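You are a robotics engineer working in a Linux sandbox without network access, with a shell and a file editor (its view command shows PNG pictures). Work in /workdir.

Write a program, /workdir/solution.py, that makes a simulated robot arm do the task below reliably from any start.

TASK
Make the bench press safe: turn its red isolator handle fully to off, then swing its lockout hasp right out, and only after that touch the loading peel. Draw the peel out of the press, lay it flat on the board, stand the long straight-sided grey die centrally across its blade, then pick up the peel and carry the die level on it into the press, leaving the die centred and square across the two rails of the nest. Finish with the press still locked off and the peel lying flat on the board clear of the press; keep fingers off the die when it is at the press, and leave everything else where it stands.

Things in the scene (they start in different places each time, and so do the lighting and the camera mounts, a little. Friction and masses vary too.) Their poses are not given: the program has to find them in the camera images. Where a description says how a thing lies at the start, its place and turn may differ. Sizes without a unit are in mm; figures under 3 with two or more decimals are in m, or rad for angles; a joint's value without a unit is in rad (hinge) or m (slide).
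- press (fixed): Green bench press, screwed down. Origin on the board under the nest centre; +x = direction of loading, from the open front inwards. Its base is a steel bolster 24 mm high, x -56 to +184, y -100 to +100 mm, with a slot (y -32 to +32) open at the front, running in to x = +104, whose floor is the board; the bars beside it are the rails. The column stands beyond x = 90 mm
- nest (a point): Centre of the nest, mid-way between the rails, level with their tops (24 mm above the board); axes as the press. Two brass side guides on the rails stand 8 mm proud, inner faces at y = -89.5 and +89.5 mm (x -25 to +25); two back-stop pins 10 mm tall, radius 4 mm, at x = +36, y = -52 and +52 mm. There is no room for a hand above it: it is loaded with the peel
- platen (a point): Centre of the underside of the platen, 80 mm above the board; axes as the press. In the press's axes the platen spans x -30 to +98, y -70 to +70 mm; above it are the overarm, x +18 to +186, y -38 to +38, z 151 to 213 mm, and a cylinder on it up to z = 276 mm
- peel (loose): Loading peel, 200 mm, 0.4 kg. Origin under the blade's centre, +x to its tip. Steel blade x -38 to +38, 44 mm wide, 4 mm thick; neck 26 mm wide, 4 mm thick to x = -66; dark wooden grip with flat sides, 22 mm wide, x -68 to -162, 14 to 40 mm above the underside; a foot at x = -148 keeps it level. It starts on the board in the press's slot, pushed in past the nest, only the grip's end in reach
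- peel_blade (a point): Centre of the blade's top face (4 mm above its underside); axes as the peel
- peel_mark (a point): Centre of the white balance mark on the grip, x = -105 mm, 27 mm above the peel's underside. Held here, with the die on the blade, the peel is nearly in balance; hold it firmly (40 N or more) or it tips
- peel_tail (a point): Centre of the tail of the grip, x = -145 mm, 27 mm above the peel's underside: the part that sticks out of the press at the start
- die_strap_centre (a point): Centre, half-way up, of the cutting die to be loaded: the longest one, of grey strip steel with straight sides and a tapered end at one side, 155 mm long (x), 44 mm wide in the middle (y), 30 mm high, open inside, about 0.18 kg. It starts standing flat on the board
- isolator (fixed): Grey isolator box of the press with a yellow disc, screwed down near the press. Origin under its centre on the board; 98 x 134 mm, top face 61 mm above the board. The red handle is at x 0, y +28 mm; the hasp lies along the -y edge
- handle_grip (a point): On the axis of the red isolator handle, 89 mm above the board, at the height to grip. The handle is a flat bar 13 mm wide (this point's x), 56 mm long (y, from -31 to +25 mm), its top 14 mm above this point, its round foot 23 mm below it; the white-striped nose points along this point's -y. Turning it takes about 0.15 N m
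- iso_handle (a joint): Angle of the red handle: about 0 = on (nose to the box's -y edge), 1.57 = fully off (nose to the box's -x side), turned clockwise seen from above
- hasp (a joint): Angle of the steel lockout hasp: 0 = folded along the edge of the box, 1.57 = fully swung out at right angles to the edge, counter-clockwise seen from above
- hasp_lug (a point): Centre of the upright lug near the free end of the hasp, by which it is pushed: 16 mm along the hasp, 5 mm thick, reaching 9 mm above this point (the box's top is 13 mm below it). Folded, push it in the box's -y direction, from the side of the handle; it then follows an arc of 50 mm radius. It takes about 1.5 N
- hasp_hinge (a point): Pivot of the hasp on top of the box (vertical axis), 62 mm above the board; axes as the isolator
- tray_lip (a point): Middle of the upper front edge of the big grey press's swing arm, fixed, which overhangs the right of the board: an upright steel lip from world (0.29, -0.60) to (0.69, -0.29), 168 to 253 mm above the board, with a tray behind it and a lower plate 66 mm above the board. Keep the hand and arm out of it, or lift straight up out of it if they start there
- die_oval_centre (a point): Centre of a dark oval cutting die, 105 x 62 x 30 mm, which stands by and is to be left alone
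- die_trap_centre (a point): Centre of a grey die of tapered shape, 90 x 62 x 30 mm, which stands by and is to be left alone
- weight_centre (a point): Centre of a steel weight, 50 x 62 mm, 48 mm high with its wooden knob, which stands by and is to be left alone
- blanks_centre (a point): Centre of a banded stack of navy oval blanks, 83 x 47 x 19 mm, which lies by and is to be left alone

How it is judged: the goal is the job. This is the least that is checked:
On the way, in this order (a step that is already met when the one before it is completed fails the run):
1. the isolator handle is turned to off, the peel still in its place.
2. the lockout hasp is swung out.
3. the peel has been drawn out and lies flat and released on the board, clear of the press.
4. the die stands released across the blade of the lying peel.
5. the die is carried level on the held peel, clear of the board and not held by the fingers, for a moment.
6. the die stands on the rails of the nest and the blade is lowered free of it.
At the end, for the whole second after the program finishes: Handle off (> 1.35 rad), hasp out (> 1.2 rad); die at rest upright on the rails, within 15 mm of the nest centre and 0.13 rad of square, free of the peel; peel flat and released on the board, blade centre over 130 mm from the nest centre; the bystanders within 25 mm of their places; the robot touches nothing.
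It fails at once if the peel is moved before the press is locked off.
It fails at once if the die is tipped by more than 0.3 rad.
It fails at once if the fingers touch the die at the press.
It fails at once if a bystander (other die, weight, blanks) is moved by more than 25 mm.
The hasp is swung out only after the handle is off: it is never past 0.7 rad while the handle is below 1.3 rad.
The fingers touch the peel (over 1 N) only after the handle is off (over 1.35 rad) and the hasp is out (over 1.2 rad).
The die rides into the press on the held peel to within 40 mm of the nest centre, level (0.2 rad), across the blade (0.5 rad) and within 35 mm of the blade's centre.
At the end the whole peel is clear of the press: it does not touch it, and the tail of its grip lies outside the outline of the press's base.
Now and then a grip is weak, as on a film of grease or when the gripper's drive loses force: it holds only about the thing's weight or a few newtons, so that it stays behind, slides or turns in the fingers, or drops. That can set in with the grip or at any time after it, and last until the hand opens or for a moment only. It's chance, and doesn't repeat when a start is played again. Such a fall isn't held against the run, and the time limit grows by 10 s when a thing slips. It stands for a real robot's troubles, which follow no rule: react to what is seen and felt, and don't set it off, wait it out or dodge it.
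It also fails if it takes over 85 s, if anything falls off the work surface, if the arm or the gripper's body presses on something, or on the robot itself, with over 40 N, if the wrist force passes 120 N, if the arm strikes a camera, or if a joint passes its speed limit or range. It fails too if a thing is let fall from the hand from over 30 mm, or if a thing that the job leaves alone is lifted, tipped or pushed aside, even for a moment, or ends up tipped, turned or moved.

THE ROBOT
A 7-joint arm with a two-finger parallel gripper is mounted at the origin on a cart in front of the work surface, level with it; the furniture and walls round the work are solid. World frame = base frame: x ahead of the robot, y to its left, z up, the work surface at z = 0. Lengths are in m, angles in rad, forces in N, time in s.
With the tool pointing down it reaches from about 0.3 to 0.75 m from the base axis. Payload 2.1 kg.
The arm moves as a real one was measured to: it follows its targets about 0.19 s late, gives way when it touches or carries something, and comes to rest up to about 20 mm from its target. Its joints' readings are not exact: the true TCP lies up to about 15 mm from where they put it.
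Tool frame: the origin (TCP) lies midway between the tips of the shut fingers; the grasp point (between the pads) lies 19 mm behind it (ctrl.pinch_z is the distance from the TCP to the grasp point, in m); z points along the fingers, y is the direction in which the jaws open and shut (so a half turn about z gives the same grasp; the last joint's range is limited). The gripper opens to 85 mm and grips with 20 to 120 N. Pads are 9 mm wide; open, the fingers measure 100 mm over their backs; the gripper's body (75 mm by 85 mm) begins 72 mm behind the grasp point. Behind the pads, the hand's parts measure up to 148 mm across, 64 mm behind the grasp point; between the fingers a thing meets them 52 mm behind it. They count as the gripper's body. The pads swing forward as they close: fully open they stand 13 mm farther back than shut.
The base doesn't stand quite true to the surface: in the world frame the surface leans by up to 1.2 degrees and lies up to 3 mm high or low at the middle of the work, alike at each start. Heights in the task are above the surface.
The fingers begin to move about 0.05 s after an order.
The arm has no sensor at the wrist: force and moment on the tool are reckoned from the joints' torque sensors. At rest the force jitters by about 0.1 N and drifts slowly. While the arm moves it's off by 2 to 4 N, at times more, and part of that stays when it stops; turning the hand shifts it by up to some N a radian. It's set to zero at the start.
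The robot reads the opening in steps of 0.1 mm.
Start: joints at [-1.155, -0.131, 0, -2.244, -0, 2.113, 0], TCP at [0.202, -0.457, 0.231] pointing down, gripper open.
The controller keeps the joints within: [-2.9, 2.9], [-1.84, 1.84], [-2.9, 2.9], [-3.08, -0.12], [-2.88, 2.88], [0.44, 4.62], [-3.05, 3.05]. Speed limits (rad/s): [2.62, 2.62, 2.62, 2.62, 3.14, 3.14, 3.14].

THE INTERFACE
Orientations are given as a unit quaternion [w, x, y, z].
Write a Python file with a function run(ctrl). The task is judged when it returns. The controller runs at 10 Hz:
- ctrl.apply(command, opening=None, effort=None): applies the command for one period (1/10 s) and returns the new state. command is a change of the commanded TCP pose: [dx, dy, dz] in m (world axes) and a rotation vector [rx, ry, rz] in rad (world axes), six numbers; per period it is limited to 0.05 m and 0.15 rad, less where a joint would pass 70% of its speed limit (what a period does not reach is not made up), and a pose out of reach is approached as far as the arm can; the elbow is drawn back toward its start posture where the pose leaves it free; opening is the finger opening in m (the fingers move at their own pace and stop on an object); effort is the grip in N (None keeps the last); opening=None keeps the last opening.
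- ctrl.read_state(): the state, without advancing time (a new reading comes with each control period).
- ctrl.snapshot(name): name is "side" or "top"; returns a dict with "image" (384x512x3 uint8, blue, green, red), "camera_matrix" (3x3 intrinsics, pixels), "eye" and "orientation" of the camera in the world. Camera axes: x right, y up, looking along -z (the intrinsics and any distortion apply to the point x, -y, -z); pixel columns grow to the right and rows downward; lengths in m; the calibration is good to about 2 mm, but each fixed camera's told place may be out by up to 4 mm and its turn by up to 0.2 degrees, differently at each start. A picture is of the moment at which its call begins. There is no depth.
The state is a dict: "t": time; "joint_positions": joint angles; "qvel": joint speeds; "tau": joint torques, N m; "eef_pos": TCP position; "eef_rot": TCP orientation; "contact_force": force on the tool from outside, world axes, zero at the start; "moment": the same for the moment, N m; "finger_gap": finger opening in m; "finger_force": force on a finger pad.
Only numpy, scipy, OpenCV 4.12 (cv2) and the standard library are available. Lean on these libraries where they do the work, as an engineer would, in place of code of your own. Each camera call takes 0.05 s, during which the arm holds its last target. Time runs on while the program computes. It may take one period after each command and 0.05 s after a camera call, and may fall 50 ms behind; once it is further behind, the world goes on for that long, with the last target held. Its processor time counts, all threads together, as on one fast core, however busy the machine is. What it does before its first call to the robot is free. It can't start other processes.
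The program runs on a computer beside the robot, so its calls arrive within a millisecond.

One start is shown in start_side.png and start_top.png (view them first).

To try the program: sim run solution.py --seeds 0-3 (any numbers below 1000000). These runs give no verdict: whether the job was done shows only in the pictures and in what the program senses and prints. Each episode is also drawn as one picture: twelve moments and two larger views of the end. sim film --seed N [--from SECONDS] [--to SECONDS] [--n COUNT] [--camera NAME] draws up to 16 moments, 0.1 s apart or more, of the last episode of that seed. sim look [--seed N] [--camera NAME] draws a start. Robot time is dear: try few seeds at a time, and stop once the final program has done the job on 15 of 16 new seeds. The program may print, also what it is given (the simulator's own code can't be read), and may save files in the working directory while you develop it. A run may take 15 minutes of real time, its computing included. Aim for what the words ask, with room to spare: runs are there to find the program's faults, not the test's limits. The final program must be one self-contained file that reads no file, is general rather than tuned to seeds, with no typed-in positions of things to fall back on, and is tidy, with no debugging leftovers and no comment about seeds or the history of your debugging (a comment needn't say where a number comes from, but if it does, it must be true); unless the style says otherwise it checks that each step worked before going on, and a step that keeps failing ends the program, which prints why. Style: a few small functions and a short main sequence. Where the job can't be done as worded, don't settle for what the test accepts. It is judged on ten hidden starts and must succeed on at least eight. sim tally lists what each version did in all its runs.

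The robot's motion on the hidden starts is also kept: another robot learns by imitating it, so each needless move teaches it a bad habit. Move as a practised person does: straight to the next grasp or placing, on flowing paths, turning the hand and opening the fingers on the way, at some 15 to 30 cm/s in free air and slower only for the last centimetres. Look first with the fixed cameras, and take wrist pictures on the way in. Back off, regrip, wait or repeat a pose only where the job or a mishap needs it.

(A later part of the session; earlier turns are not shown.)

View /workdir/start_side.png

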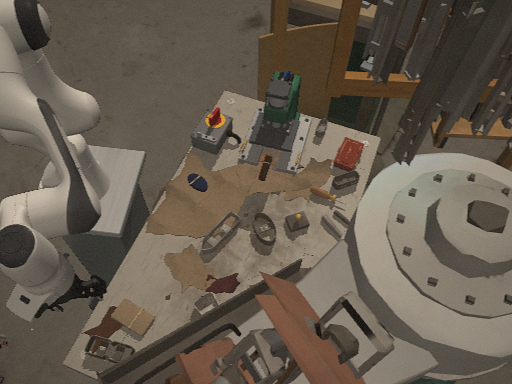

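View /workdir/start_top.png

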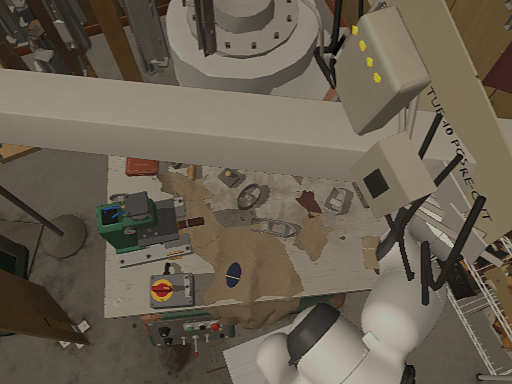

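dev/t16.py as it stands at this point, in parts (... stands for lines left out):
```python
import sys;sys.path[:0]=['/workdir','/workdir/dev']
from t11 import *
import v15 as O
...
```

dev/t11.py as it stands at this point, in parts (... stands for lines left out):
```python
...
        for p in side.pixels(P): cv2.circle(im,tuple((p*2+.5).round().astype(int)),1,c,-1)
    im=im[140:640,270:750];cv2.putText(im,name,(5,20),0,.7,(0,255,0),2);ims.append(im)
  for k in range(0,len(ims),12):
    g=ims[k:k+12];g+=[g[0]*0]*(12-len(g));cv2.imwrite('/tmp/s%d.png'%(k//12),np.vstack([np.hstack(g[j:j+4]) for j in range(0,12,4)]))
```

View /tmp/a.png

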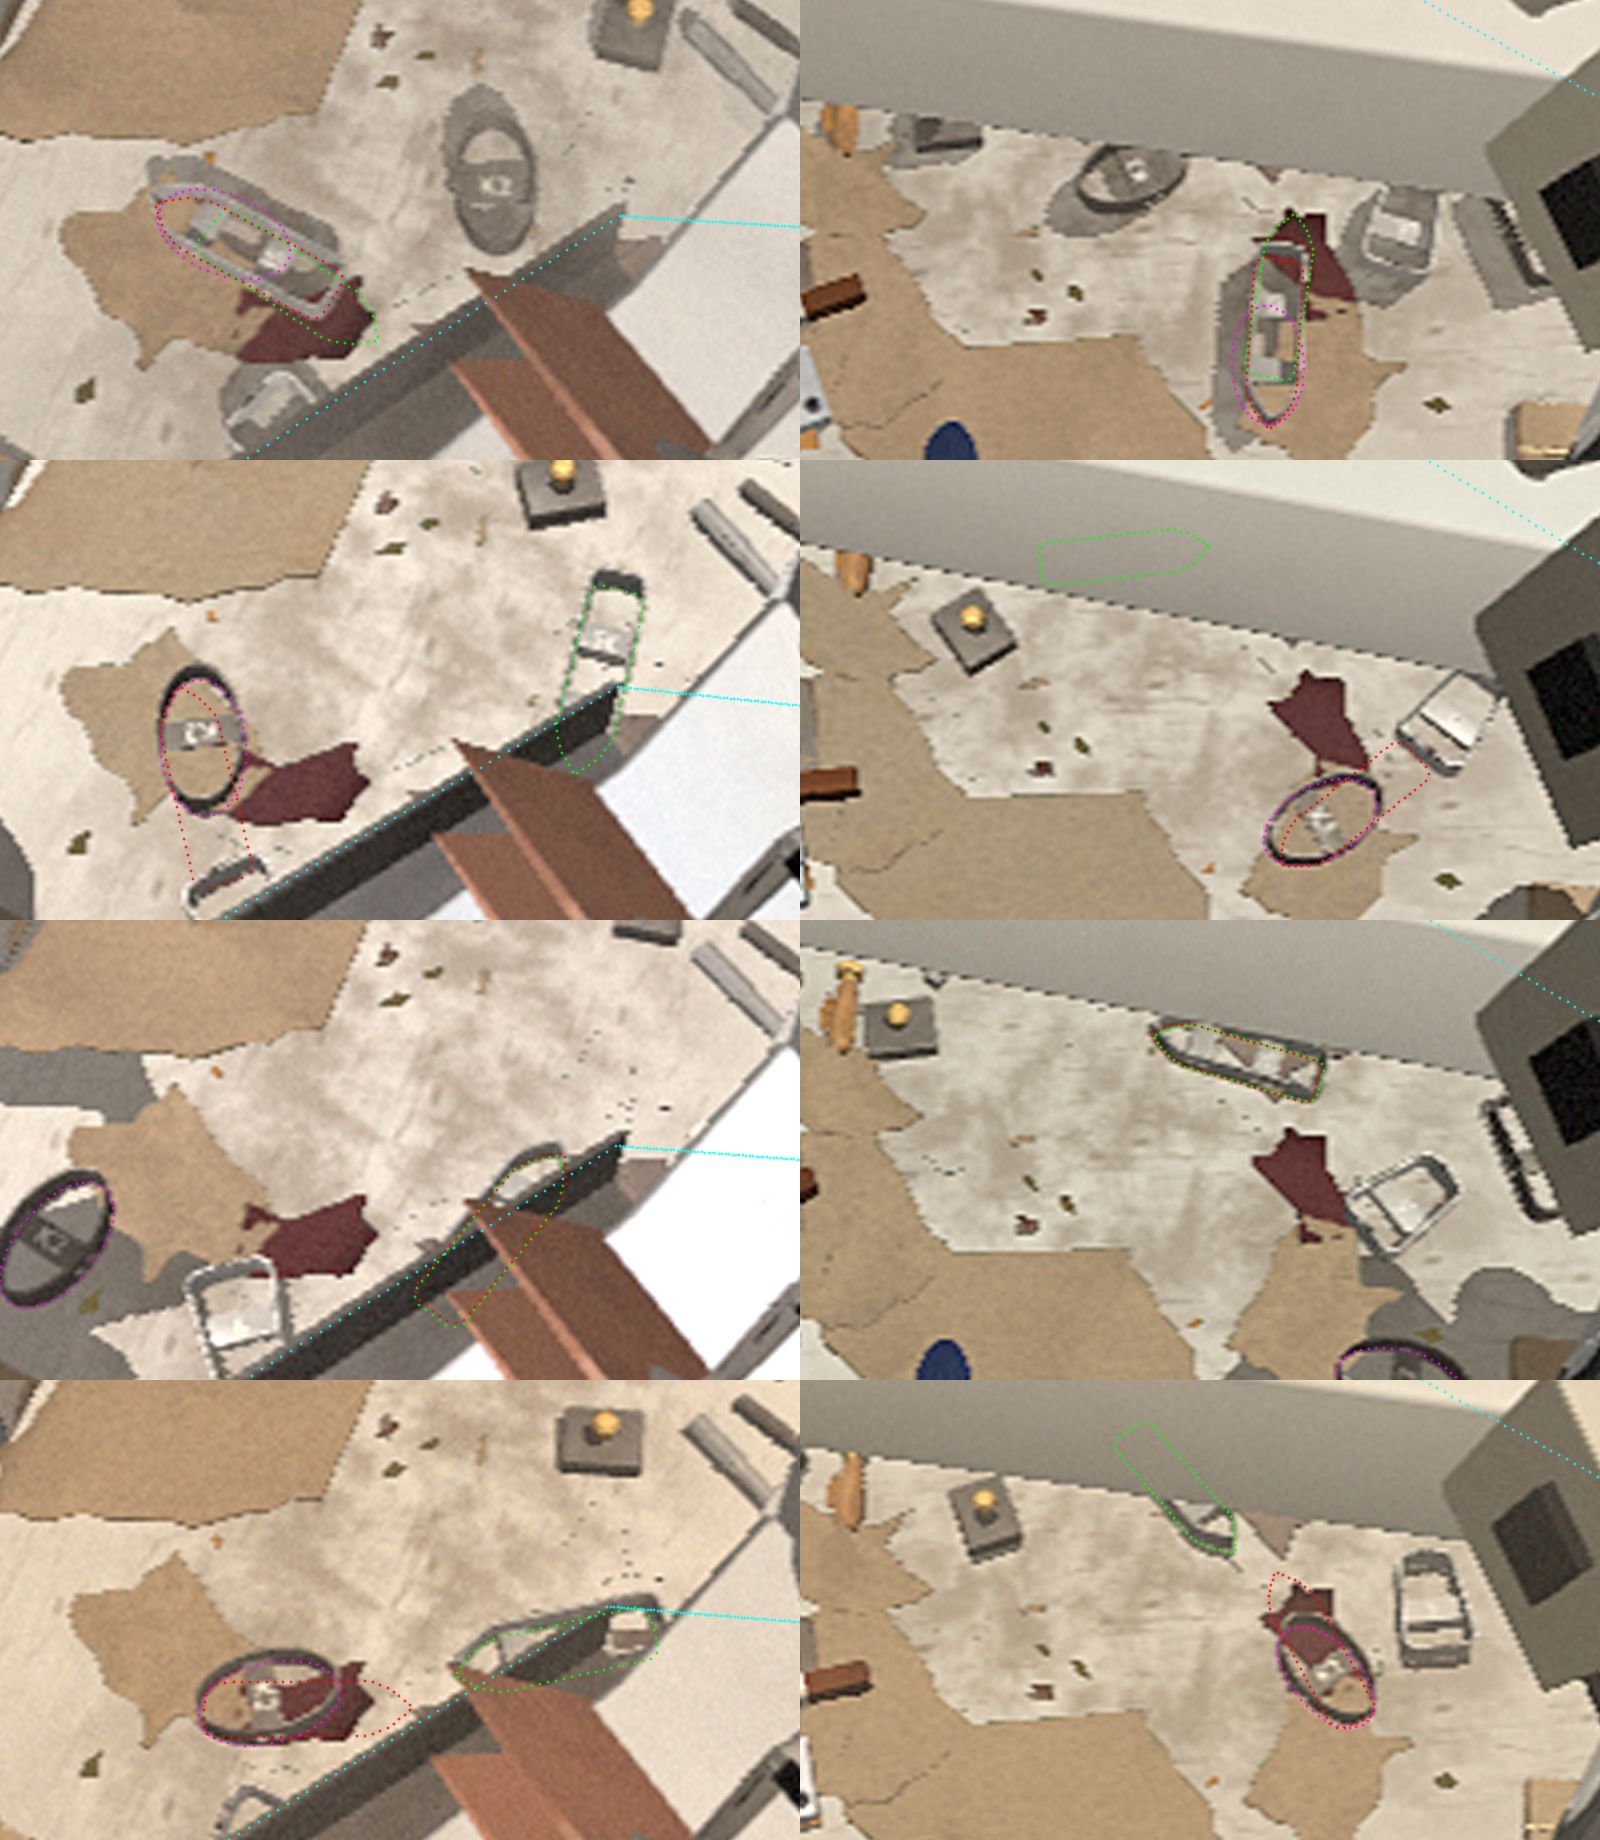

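```bash
cd /workdir && python3 - <<'E'
s=open('solution.py').read()
def rep(a,b):
    global s
    assert s.count(a)==1,a
    s=s.replace(a,b)
rep('''TRAY = np.array([(0.29, -0.60, 0.253), (0.69, -0.29, 0.253), (0.85, -0.29, 0.253), (0.85, -0.60, 0.253)])
''','''TRAY = np.array([(0.29, -0.595, 0.253), (0.69, -0.285, 0.253), (0.69, -0.595, 0.253)])      # its rim, and behind
''')
rep('''def fit_die(view, guess, reach=2):
    """Refine the die's pose on the exact outline of its walls, and on its cross plates."""
    outline = view.silhouette("steel", 0.4, [place(wall, guess) for wall in DIE_WALLS], guess, 0.012)
    return refine(pairs([view], [outline, *DIE[1:]]), guess, reach=reach)
''','''def fit_die(views, guess, reach=2):
    """Refine the die's pose on the exact outline of its walls, and on its cross plates."""
    walls = [place(wall, guess) for wall in DIE_WALLS]
    outlines = [(view, view.silhouette("steel", 0.4, walls, guess, 0.012)) for view in views]
    return refine(outlines + pairs(views, DIE[1:]), guess, reach=reach)
''')
rep('fit_die(view, expected, reach=5)','fit_die([view], expected, reach=5)')
rep('fit_die(side, scene.die + mm(z=4))','fit_die([side], scene.die + mm(z=4))')
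open('solution.py','w').write(s)
E
cat > dev/t16.py <<'E'
import sys;sys.path[:0]=['/workdir','/workdir/dev']
from t11 import *
import v15 as O
from multiprocessing import Pool
O.find_die=lambda side,top,taken:O.fit_die(side,O.scan([side,side,top],O.DIE,taken)[1])[1]
TR=[(-44,-27),(-40,-30),(40,-21),(44,-17),(44,17),(40,21),(-40,30),(-44,27),(-44,-27)]
TRAP=[stripe("steel",.3,TR,15,9),stripe("blue", 0.15, [(0, -17), (0, 17)], 20, 22)]
def job(x):
    name,a,b=x;cv2.setNumThreads(1)
    s=O.survey(C(a,b))
    side,top=View(a),View(b);top.eye=s.top_eye
    fx=s.fixtures[:11];V=[side,side,top];OV=BYSTANDERS[0][0]
    o1=scan([side,top],OV,fx);d1=scan(V,DIE,[*fx,o1[1]])
    d2=scan(V,DIE,fx);o2=scan([side,top],OV,[*fx,d2[1]])
    (so,oval),(sd,die)=max((o1,d1),(o2,d2),key=lambda p:p[0][0]+p[1][0])
    ends=compose(die,[mm(-30),mm(30)])
    sd2,die2=scan(V,DIE,[*fx,oval,*ends])
    st,trap=scan([side,top],TRAP,[*fx,oval,*ends,*s.fixtures[12:]])
    st2,_=scan([side,top],TRAP,[*fx,oval,*ends,*s.fixtures[12:],trap])
    sf,f=fit_die(V,die);ss,fs=fit_die([side],die);stp,ft=fit_die([top],die)
    im=cv2.resize(b['image'],None,fx=2.5,fy=2.5,interpolation=cv2.INTER_CUBIC)
    for P,c in (outline_of(ellipse(53,31),oval),(255,0,255)),(outline_of(DIE_OUTLINE,f),(0,255,0)),(outline_of(TR,trap),(0,0,255)):
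        for p in top.pixels(P): cv2.circle(im,tuple((p*2.5+.75).round().astype(int)),1,c,-1)
    c=(top.pixels(np.array([[.52,-.25,0]]))[0]*2.5);im=cv2.getRectSubPix(im,(320,280),tuple(map(float,c)));cv2.putText(im,name,(5,20),0,.7,(0,255,0),2)
    return im,(name,s.press,s.clutter,f,oval,trap),'%s sums %.2f %.2f oval %.2f die %.2f/%.2f fit both %.2f/%.2f side %.2f/%.2f top %.2f/%.2f trap %.2f/%.2f'%(name,o1[0]+d1[0],o2[0]+d2[0],so,sd,sd2,sf,fit_die(V,die2)[0],ss,fit_die([side],die2)[0],stp,fit_die([top],die2)[0],st,st2)+' diff %s side %s top %s trap %s'%(u(relative(s.die,f)),u(relative(f,fs)),u(relative(f,ft)),u(trap))
with Pool(4) as p: R=p.map(job,list(sets()))
print('\n'.join(r[2] for r in R));pickle.dump([r[1] for r in R],open('/tmp/R.pkl','wb'))
ims=[r[0] for r in R]
for k in range(0,len(ims),42):
    g=ims[k:k+42];g+=[g[0]*0]*(42-len(g));cv2.imwrite('/tmp/s%d.png'%(k//42),np.vstack([np.hstack(g[j:j+6]) for j in range(0,42,6)]))
E
OMP_NUM_THREADS=1 python3 dev/t16.py
```

View /tmp/s0.png

View /tmp/s1.png

```text
d0 sums 1.29 1.29 oval 0.72 die 0.57/0.26 fit both 0.65/0.37 side 0.71/0.45 top 0.63/0.30 trap 0.48/0.31 diff [-1. -1.  0.] side [ 2.  1. -0.] top [-3. -1. -0.] trap [ 451. -404.   44.]
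d1 sums 1.36 1.36 oval 0.80 die 0.56/0.32 fit both 0.61/0.35 side 0.74/0.35 top 0.33/0.39 trap 0.45/0.37 diff [ 0. -1. -1.] side [-1.  1.  1.] top [ 1. -2.  3.] trap [ 496. -373. -117.]
d2 sums 1.15 1.15 oval 0.62 die 0.53/0.31 fit both 0.62/0.32 side 0.69/0.33 top 0.60/0.32 trap 0.53/0.37 diff [ 0. -2. -1.] side [-0.  1.  1.] top [ 0. -2. -0.] trap [ 464. -366.   75.]
d3 sums 1.34 1.34 oval 0.63 die 0.71/0.38 fit both 0.68/0.41 side 0.66/0.42 top 0.77/0.42 trap 0.65/0.36 diff [-0. -0. -0.] side [0. 0. 0.] top [-2. -1.  0.] trap [ 469. -368.  -54.]
d4 sums 1.32 1.32 oval 0.75 die 0.57/0.27 fit both 0.64/0.27 side 0.80/0.37 top 0.36/0.13 trap 0.57/0.35 diff [-1.  0. -1.] side [ 1. -0.  2.] top [-3.  2.  2.] trap [ 441. -372. -114.]
d5 sums 1.15 1.15 oval 0.55 die 0.60/0.29 fit both 0.62/0.41 side 0.74/0.49 top 0.59/0.30 trap 0.61/0.32 diff [ 0. -1. -1.] side [-0.  1.  1.] top [ 2. -4.  3.] trap [ 510. -353.   -6.]
d6 sums 1.59 1.59 oval 0.82 die 0.77/0.36 fit both 0.70/0.38 side 0.77/0.39 top 0.60/0.36 trap 0.35/0.34 diff [-0.  0. -0.] side [ 0. -0.  0.] top [-3.  1.  1.] trap [ 494. -380.   30.]
d7 sums 1.55 1.55 oval 0.85 die 0.69/0.29 fit both 0.66/0.33 side 0.75/0.34 top 0.55/0.32 trap 0.61/0.36 diff [-1.  0. -0.] side [-0. -0. -0.] top [2. 0. 0.] trap [ 459. -404. -140.]
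d8 sums 1.52 1.52 oval 0.75 die 0.76/0.30 fit both 0.78/0.31 side 0.76/0.36 top 0.80/0.25 trap 0.46/0.33 diff [-0.  0.  0.] side [-0.  0.  0.] top [0. 0. 0.] trap [ 483. -412.  -63.]
d9 sums 1.42 1.42 oval 0.67 die 0.76/0.40 fit both 0.72/0.37 side 0.72/0.32 top 0.78/0.38 trap 0.78/0.30 diff [-0.  0. -0.] side [ 0. -0.  0.] top [-2.  3.  1.] trap [ 443. -375.   32.]
d10 sums 1.21 1.21 oval 0.67 die 0.54/0.23 fit both 0.48/0.22 side 0.52/0.32 top 0.53/0.04 trap 0.57/0.26 diff [ 0. -0.  1.] side [-0.  0. -1.] top [ 1. -3.  3.] trap [ 455. -372.  130.]
d11 sums 1.03 1.03 oval 0.49 die 0.54/0.25 fit both 0.55/0.26 side 0.47/0.27 top 0.73/0.30 trap 0.31/0.27 diff [-0.  0.  0.] side [ 0. -0. -0.] top [-0.  1.  1.] trap [799. 154.  43.]
d12 sums 1.41 1.41 oval 0.59 die 0.82/0.41 fit both 0.84/0.48 side 0.84/0.48 top 0.87/0.47 trap 0.51/0.36 diff [ 0. -0. -1.] side [-0.  0.  1.] top [ 0. -0. -0.] trap [ 491. -354.  138.]
d13 sums 1.48 1.48 oval 0.63 die 0.85/0.38 fit both 0.80/0.43 side 0.84/0.48 top 0.79/0.38 trap 0.53/0.32 diff [-0.  1.  1.] side [-0. -1. -1.] top [-4.  2.  0.] trap [ 460. -386.   10.]
d14 sums 1.52 1.52 oval 0.88 die 0.64/0.28 fit both 0.61/0.29 side 0.59/0.31 top 0.69/0.28 trap 0.46/0.32 diff [-1. -0.  0.] side [1. 0. 0.] top [-2.  1. -4.] trap [ 522. -350.  181.]
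d15 sums 1.51 1.51 oval 0.78 die 0.72/0.41 fit both 0.67/0.44 side 0.68/0.48 top 0.71/0.40 trap 0.75/0.37 diff [ 1. -1.  2.] side [-0.  1. -2.] top [ 0. -0.  3.] trap [ 457. -345.  161.]
d16 sums 1.27 1.27 oval 0.64 die 0.63/0.28 fit both 0.62/0.35 side 0.71/0.36 top 0.47/0.32 trap 0.71/0.33 diff [0. 0. 0.] side [ 0. -1. -1.] top [-1.  1.  0.] trap [ 454. -398.  -46.]
d17 sums 1.57 1.57 oval 0.77 die 0.80/0.35 fit both 0.74/0.39 side 0.74/0.39 top 0.77/0.40 trap 0.67/0.34 diff [-0.  0.  0.] side [ 0. -0. -0.] top [-1.  1.  1.] trap [ 451. -366.  -34.]
d18 sums 1.43 1.43 oval 0.76 die 0.67/0.29 fit both 0.72/0.32 side 0.78/0.35 top 0.80/0.35 trap 0.46/0.33 diff [-1. -2. -1.] side [1. 2. 1.] top [-0. -2. -0.] trap [ 456. -388. -150.]
d19 sums 1.60 1.60 oval 0.82 die 0.77/0.30 fit both 0.75/0.30 side 0.74/0.32 top 0.80/0.29 trap 0.45/0.30 diff [1. 0. 0.] side [-1. -0.  0.] top [ 3. -0.  0.] trap [ 458. -405.  -11.]
d20 sums 1.75 1.75 oval 0.93 die 0.83/0.34 fit both 0.78/0.38 side 0.81/0.41 top 0.79/0.36 trap 0.58/0.35 diff [-0. -0.  0.] side [0. 0. 0.] top [ 0. -3.  0.] trap [ 476. -399.  -36.]
d21 sums 1.15 1.15 oval 0.54 die 0.61/0.30 fit both 0.56/0.32 side 0.65/0.35 top 0.71/0.32 trap 0.41/0.32 diff [-1.  2.  0.] side [ 1. -2.  0.] top [-0.  3.  2.] trap [ 471. -373. -131.]
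d22 sums 1.43 1.43 oval 0.83 die 0.60/0.33 fit both 0.69/0.35 side 0.71/0.32 top 0.76/0.37 trap 0.63/0.32 diff [0. 1. 1.] side [-0. -1. -1.] top [1. 2. 3.] trap [ 454. -354.    4.]
d23 sums 1.71 1.71 oval 0.90 die 0.81/0.34 fit both 0.77/0.40 side 0.76/0.43 top 0.80/0.40 trap 0.51/0.40 diff [-0. -0.  0.] side [0. 0. 0.] top [-2. -0.  0.] trap [ 454. -397.  123.]
d24 sums 1.53 1.53 oval 0.74 die 0.79/0.35 fit both 0.71/0.39 side 0.68/0.37 top 0.88/0.48 trap 0.68/0.31 diff [ 1. -1. -3.] side [-1.  1.  3.] top [ 4. -1. -1.] trap [ 473. -392.   22.]
d25 sums 1.08 1.08 oval 0.63 die 0.45/0.26 fit both 0.54/0.37 side 0.51/0.42 top 0.64/0.32 trap 0.42/0.33 diff [-0. -0.  1.] side [ 0.  0. -1.] top [-2.  1.  2.] trap [ 463. -383.   57.]
d26 sums 1.13 1.13 oval 0.52 die 0.62/0.30 fit both 0.60/0.30 side 0.64/0.32 top 0.60/0.34 trap 0.36/0.30 diff [ 0.  0. -1.] side [-0. -0.  1.] top [ 0.  0. -3.] trap [ 426. -366.  -68.]
d27 sums 0.98 0.98 oval 0.41 die 0.57/0.30 fit both 0.62/0.32 side 0.68/0.30 top 0.64/0.38 trap 0.41/0.27 diff [ 0.  0. -1.] side [-0. -0.  1.] top [3. 2. 1.] trap [ 478. -384.  -60.]
d28 sums 1.07 1.07 oval 0.53 die 0.54/0.25 fit both 0.58/0.27 side 0.55/0.39 top 0.70/0.09 trap 0.32/0.30 diff [ 0. -1.  1.] side [-0.  1. -1.] top [-0. -1.  1.] trap [447. 308. 148.]
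d29 sums 1.34 1.34 oval 0.73 die 0.62/0.27 fit both 0.68/0.28 side 0.71/0.28 top 0.67/0.30 trap 0.51/0.29 diff [1. 0. 1.] side [-1. -0. -1.] top [1. 1. 2.] trap [ 444. -379.   63.]
d30 sums 1.21 1.21 oval 0.48 die 0.73/0.32 fit both 0.73/0.39 side 0.71/0.39 top 0.83/0.44 trap 0.38/0.29 diff [-0. -0. -1.] side [0. 0. 1.] top [-1. -1. -2.] trap [ 438.  290. -317.]
d31 sums 1.12 1.12 oval 0.53 die 0.59/0.28 fit both 0.65/0.24 side 0.76/0.35 top 0.55/0.05 trap 0.64/0.38 diff [-0. -1. -1.] side [-0.  1. -0.] top [-1. -4.  1.] trap [ 457. -388.  139.]
d32 sums 0.91 0.91 oval 0.37 die 0.53/0.26 fit both 0.57/0.23 side 0.57/0.31 top 0.63/0.16 trap 0.36/0.32 diff [-1. -0.  0.] side [ 1.  0. -0.] top [-2. -1.  1.] trap [ 440.  244. -307.]
d33 sums 1.24 1.24 oval 0.54 die 0.70/0.34 fit both 0.68/0.39 side 0.66/0.45 top 0.73/0.32 trap 0.61/0.30 diff [-0.  0.  0.] side [ 0. -0.  0.] top [2. 1. 0.] trap [ 432. -393. -105.]
d34 sums 1.36 1.36 oval 0.66 die 0.70/0.33 fit both 0.70/0.31 side 0.68/0.30 top 0.75/0.36 trap 0.65/0.32 diff [-0.  0.  0.] side [ 0. -0.  0.] top [-1.  0.  0.] trap [ 461. -389.  125.]
d35 sums 1.39 1.39 oval 0.73 die 0.66/0.29 fit both 0.71/0.34 side 0.80/0.33 top 0.60/0.36 trap 0.71/0.29 diff [ 0. -1. -0.] side [-0.  1.  0.] top [ 1. -2. -0.] trap [ 484. -346.  -22.]
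d36 sums 1.04 1.04 oval 0.46 die 0.58/0.30 fit both 0.58/0.33 side 0.70/0.40 top 0.54/0.33 trap 0.49/0.28 diff [-0. -0.  0.] side [0. 0. 0.] top [-2. -4. -2.] trap [ 490. -359.   59.]
d37 sums 1.33 1.33 oval 0.62 die 0.71/0.27 fit both 0.70/0.27 side 0.70/0.38 top 0.72/0.12 trap 0.39/0.34 diff [-1. -0. -1.] side [1. 0. 1.] top [-5. -2.  0.] trap [ 606.  -89. -259.]
d38 sums 1.19 1.19 oval 0.43 die 0.76/0.36 fit both 0.79/0.40 side 0.79/0.40 top 0.82/0.43 trap 0.51/0.39 diff [-0.  0.  0.] side [ 0. -0. -0.] top [-1. -1.  0.] trap [ 467. -363.   50.]
d39 sums 1.19 1.19 oval 0.50 die 0.69/0.28 fit both 0.65/0.32 side 0.68/0.33 top 0.61/0.35 trap 0.39/0.35 diff [-1.  0.  0.] side [ 1. -0.  0.] top [-2.  1. -1.] trap [ 445. -384.  -88.]
d40 sums 1.39 1.39 oval 0.73 die 0.66/0.29 fit both 0.65/0.26 side 0.77/0.36 top 0.41/0.07 trap 0.70/0.38 diff [-0.  0.  0.] side [ 0. -0.  0.] top [-0.  1. -3.] trap [ 448. -388.  -58.]
d41 sums 1.05 0.72 oval 0.68 die 0.37/0.26 fit both 0.44/0.33 side 0.49/0.37 top 0.25/0.26 trap 0.46/0.29 diff [ 182.   41. -292.] side [0. 0. 0.] top [ 1. -1. -4.] trap [ 489. -386.  -23.]
d42 sums 1.27 1.27 oval 0.58 die 0.69/0.37 fit both 0.72/0.37 side 0.75/0.43 top 0.72/0.31 trap 0.43/0.27 diff [-1. -0.  1.] side [ 1.  0. -1.] top [-1. -1.  3.] trap [ 474. -394.   98.]
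d43 sums 1.46 1.46 oval 0.85 die 0.61/0.28 fit both 0.61/0.28 side 0.61/0.38 top 0.65/0.12 trap 0.40/0.34 diff [ 3. -0. -0.] side [-3.  0.  0.] top [ 1. -1. -1.] trap [ 472. -401.  -85.]
d44 sums 1.29 1.29 oval 0.76 die 0.53/0.30 fit both 0.61/0.35 side 0.62/0.39 top 0.67/0.35 trap 0.42/0.36 diff [-1.  0. -1.] side [ 0. -0. -1.] top [-4.  1.  3.] trap [ 458. -387.  -99.]
d45 sums 1.33 1.33 oval 0.72 die 0.61/0.26 fit both 0.67/0.32 side 0.74/0.35 top 0.56/0.26 trap 0.47/0.30 diff [-0. -0. -1.] side [0. 0. 1.] top [-1. -1. -2.] trap [ 457. -349.  -62.]
d46 sums 1.36 1.36 oval 0.79 die 0.57/0.27 fit both 0.62/0.26 side 0.72/0.38 top 0.47/0.05 trap 0.52/0.38 diff [ 3. -0.  0.] side [-0.  0. -0.] top [ 2. -1. -1.] trap [ 442. -386.  109.]
d47 sums 1.62 1.62 oval 0.83 die 0.79/0.29 fit both 0.79/0.33 side 0.83/0.33 top 0.73/0.37 trap 0.61/0.35 diff [0. 1. 0.] side [-0. -1.  0.] top [1. 0. 0.] trap [ 475. -390.  128.]
d48 sums 1.32 1.32 oval 0.81 die 0.51/0.28 fit both 0.49/0.31 side 0.47/0.39 top 0.67/0.14 trap 0.56/0.34 diff [-1.  1.  0.] side [ 1. -1.  0.] top [-0.  2. -3.] trap [ 479. -401.  -20.]
d49 sums 1.50 1.50 oval 0.78 die 0.72/0.42 fit both 0.65/0.38 side 0.62/0.37 top 0.82/0.33 trap 0.71/0.35 diff [-1. -0.  0.] side [ 1.  0. -0.] top [-4. -1.  1.] trap [ 429. -354.    4.]
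d50 sums 1.20 1.20 oval 0.65 die 0.55/0.32 fit both 0.59/0.32 side 0.60/0.37 top 0.60/0.25 trap 0.55/0.30 diff [-1. -0.  2.] side [-0.  0. -0.] top [ 1. -0.  2.] trap [ 405. -330.  -94.]
d51 sums 1.63 1.63 oval 0.84 die 0.78/0.31 fit both 0.79/0.34 side 0.78/0.30 top 0.85/0.40 trap 0.53/0.40 diff [1. 0. 0.] side [-1. -0.  0.] top [ 3.  1. -0.] trap [ 480. -393.   67.]
d52 sums 1.46 1.46 oval 0.72 die 0.74/0.26 fit both 0.68/0.28 side 0.71/0.29 top 0.76/0.29 trap 0.52/0.29 diff [ 0. -1. -1.] side [-0.  1.  1.] top [ 0. -2. -3.] trap [ 512. -368.   29.]
d53 sums 1.32 1.32 oval 0.71 die 0.61/0.28 fit both 0.57/0.29 side 0.54/0.31 top 0.63/0.26 trap 0.52/0.29 diff [ 1. -0.  0.] side [-1.  0. -0.] top [ 1. -0.  0.] trap [ 459. -386.  -10.]
d54 sums 1.33 1.33 oval 0.64 die 0.69/0.36 fit both 0.76/0.43 side 0.81/0.44 top 0.64/0.40 trap 0.43/0.33 diff [-0.  0.  0.] side [ 0. -0. -0.] top [-2.  1.  0.] trap [ 466. -400. -131.]
d55 sums 1.04 0.70 oval 0.72 die 0.32/0.29 fit both 0.32/0.31 side 0.48/0.36 top 0.05/0.26 trap 0.55/0.36 diff [  -4. -297. -369.] side [0. 0. 0.] top [-4. -1.  8.] trap [ 466. -394. -101.]
d56 sums 1.49 1.49 oval 0.75 die 0.75/0.34 fit both 0.75/0.34 side 0.79/0.34 top 0.77/0.41 trap 0.58/0.35 diff [ 0. -0.  0.] side [-0.  0. -0.] top [ 1. -2. -0.] trap [ 464. -384.  -24.]
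d57 sums 1.49 1.49 oval 0.65 die 0.83/0.35 fit both 0.85/0.38 side 0.85/0.38 top 0.85/0.39 trap 0.76/0.37 diff [-0. -0. -0.] side [0. 0. 0.] top [-1. -0. -1.] trap [ 464. -365. -136.]
d58 sums 1.64 1.64 oval 0.84 die 0.80/0.41 fit both 0.80/0.38 side 0.78/0.37 top 0.84/0.39 trap 0.65/0.38 diff [ 0. -0.  1.] side [-0.  0. -1.] top [ 0. -0.  1.] trap [ 442. -360.   93.]
d59 sums 0.97 0.97 oval 0.53 die 0.44/0.25 fit both 0.46/0.25 side 0.51/0.28 top 0.36/0.23 trap 0.25/0.25 diff [-1. -0.  1.] side [ 1.  0. -1.] top [-1.  1. -1.] trap [ 277. -402.  -35.]
d60 sums 1.56 1.56 oval 0.84 die 0.72/0.33 fit both 0.70/0.35 side 0.68/0.35 top 0.83/0.39 trap 0.68/0.31 diff [ 0. -0.  0.] side [-0.  1.  0.] top [ 0. -2.  2.] trap [ 450. -396.  -20.]
d61 sums 1.21 1.21 oval 0.62 die 0.59/0.30 fit both 0.62/0.32 side 0.78/0.36 top 0.33/0.24 trap 0.36/0.30 diff [-1.  0.  0.] side [1. 0. 0.] top [-1. -0. -1.] trap [474. 289. 287.]
d62 sums 1.49 1.49 oval 0.86 die 0.63/0.29 fit both 0.68/0.27 side 0.83/0.38 top 0.43/0.04 trap 0.31/0.29 diff [-0.  0. -1.] side [ 1. -0.  1.] top [-3.  1.  1.] trap [ 482.  342. -152.]
d63 sums 1.35 1.35 oval 0.59 die 0.75/0.34 fit both 0.78/0.35 side 0.79/0.38 top 0.80/0.04 trap 0.58/0.37 diff [ 0.  0. -0.] side [-0. -0.  0.] top [-0.  1.  0.] trap [ 457. -383.  -19.]
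d64 sums 1.48 1.48 oval 0.82 die 0.66/0.28 fit both 0.71/0.41 side 0.77/0.50 top 0.68/0.27 trap 0.80/0.32 diff [-1. -1.  0.] side [ 1.  1. -1.] top [-1. -0.  1.] trap [ 465. -379.  -12.]
d65 sums 1.35 1.35 oval 0.67 die 0.67/0.28 fit both 0.72/0.30 side 0.80/0.38 top 0.56/0.14 trap 0.62/0.40 diff [1. 0. 1.] side [-0. -0.  0.] top [1. 0. 0.] trap [ 477. -382.   33.]
d66 sums 1.34 1.34 oval 0.64 die 0.70/0.34 fit both 0.68/0.34 side 0.76/0.36 top 0.57/0.34 trap 0.63/0.35 diff [-0. -0. -1.] side [ 0. -0.  1.] top [0. 1. 1.] trap [ 432. -365.  -12.]
d67 sums 1.06 1.06 oval 0.60 die 0.46/0.33 fit both 0.52/0.34 side 0.52/0.35 top 0.70/0.36 trap 0.40/0.32 diff [ 0. -1.  1.] side [ 0.  1. -0.] top [-0. -2.  2.] trap [ 484. -369.   10.]
d68 sums 1.26 1.26 oval 0.55 die 0.71/0.34 fit both 0.71/0.36 side 0.69/0.35 top 0.78/0.38 trap 0.52/0.32 diff [-0. -0.  0.] side [ 0.  0. -0.] top [-1. -1.  1.] trap [ 475. -391.  -91.]
d69 sums 1.28 1.28 oval 0.78 die 0.50/0.29 fit both 0.52/0.35 side 0.33/0.39 top 0.65/0.33 trap 0.59/0.37 diff [-1. -0.  1.] side [-1.  0. -0.] top [1. 0. 0.] trap [ 455. -346. -122.]
d70 sums 1.23 1.23 oval 0.72 die 0.51/0.32 fit both 0.59/0.35 side 0.68/0.33 top 0.45/0.38 trap 0.33/0.32 diff [1. 0. 1.] side [-1.  0.  0.] top [ 1. -0.  1.] trap [456. 287. 308.]
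d71 sums 1.58 1.58 oval 0.76 die 0.82/0.39 fit both 0.79/0.39 side 0.80/0.38 top 0.78/0.35 trap 0.69/0.38 diff [0. 0. 0.] side [-0. -0.  0.] top [ 0. -0.  1.] trap [ 465. -350.   38.]
l12 sums 1.02 1.02 oval 0.58 die 0.44/0.29 fit both 0.43/0.31 side 0.53/0.33 top 0.25/0.32 trap 0.34/0.28 diff [ 0. -0. -1.] side [-0. -0.  0.] top [1. 3. 1.] trap [ 451.  314. -155.]
l13 sums 1.31 1.31 oval 0.80 die 0.51/0.28 fit both 0.51/0.35 side 0.46/0.41 top 0.68/0.28 trap 0.46/0.33 diff [-1. -0. -2.] side [ 1. -0.  1.] top [-4. -0. -1.] trap [ 498. -348.   24.]
l14 sums 1.26 1.26 oval 0.74 die 0.53/0.29 fit both 0.55/0.35 side 0.59/0.35 top 0.43/0.38 trap 0.54/0.33 diff [ 0. -0. -0.] side [-0.  1. -2.] top [ 2. -3.  2.] trap [ 484. -409. -146.]
l15 sums 1.55 1.55 oval 0.78 die 0.77/0.32 fit both 0.73/0.41 side 0.81/0.47 top 0.64/0.36 trap 0.55/0.38 diff [ 0. -0.  1.] side [-0.  0. -1.] top [ 0. -1.  0.] trap [ 491. -382.  -45.]
l16 sums 1.58 1.58 oval 0.85 die 0.73/0.33 fit both 0.71/0.35 side 0.78/0.36 top 0.58/0.37 trap 0.66/0.33 diff [-0. -0. -0.] side [0. 0. 0.] top [-1. -1.  0.] trap [ 453. -371.  -90.]
l17 sums 1.14 1.14 oval 0.57 die 0.58/0.29 fit both 0.56/0.33 side 0.52/0.37 top 0.67/0.30 trap 0.35/0.33 diff [ 0.  0. -0.] side [-0. -0.  0.] top [ 1.  1. -0.] trap [615. 419. 307.]
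l18 sums 1.54 1.54 oval 0.80 die 0.74/0.35 fit both 0.76/0.37 side 0.76/0.36 top 0.81/0.43 trap 0.46/0.32 diff [-2.  1.  2.] side [ 2. -1. -2.] top [-0.  1.  3.] trap [ 468. -402. -132.]
```

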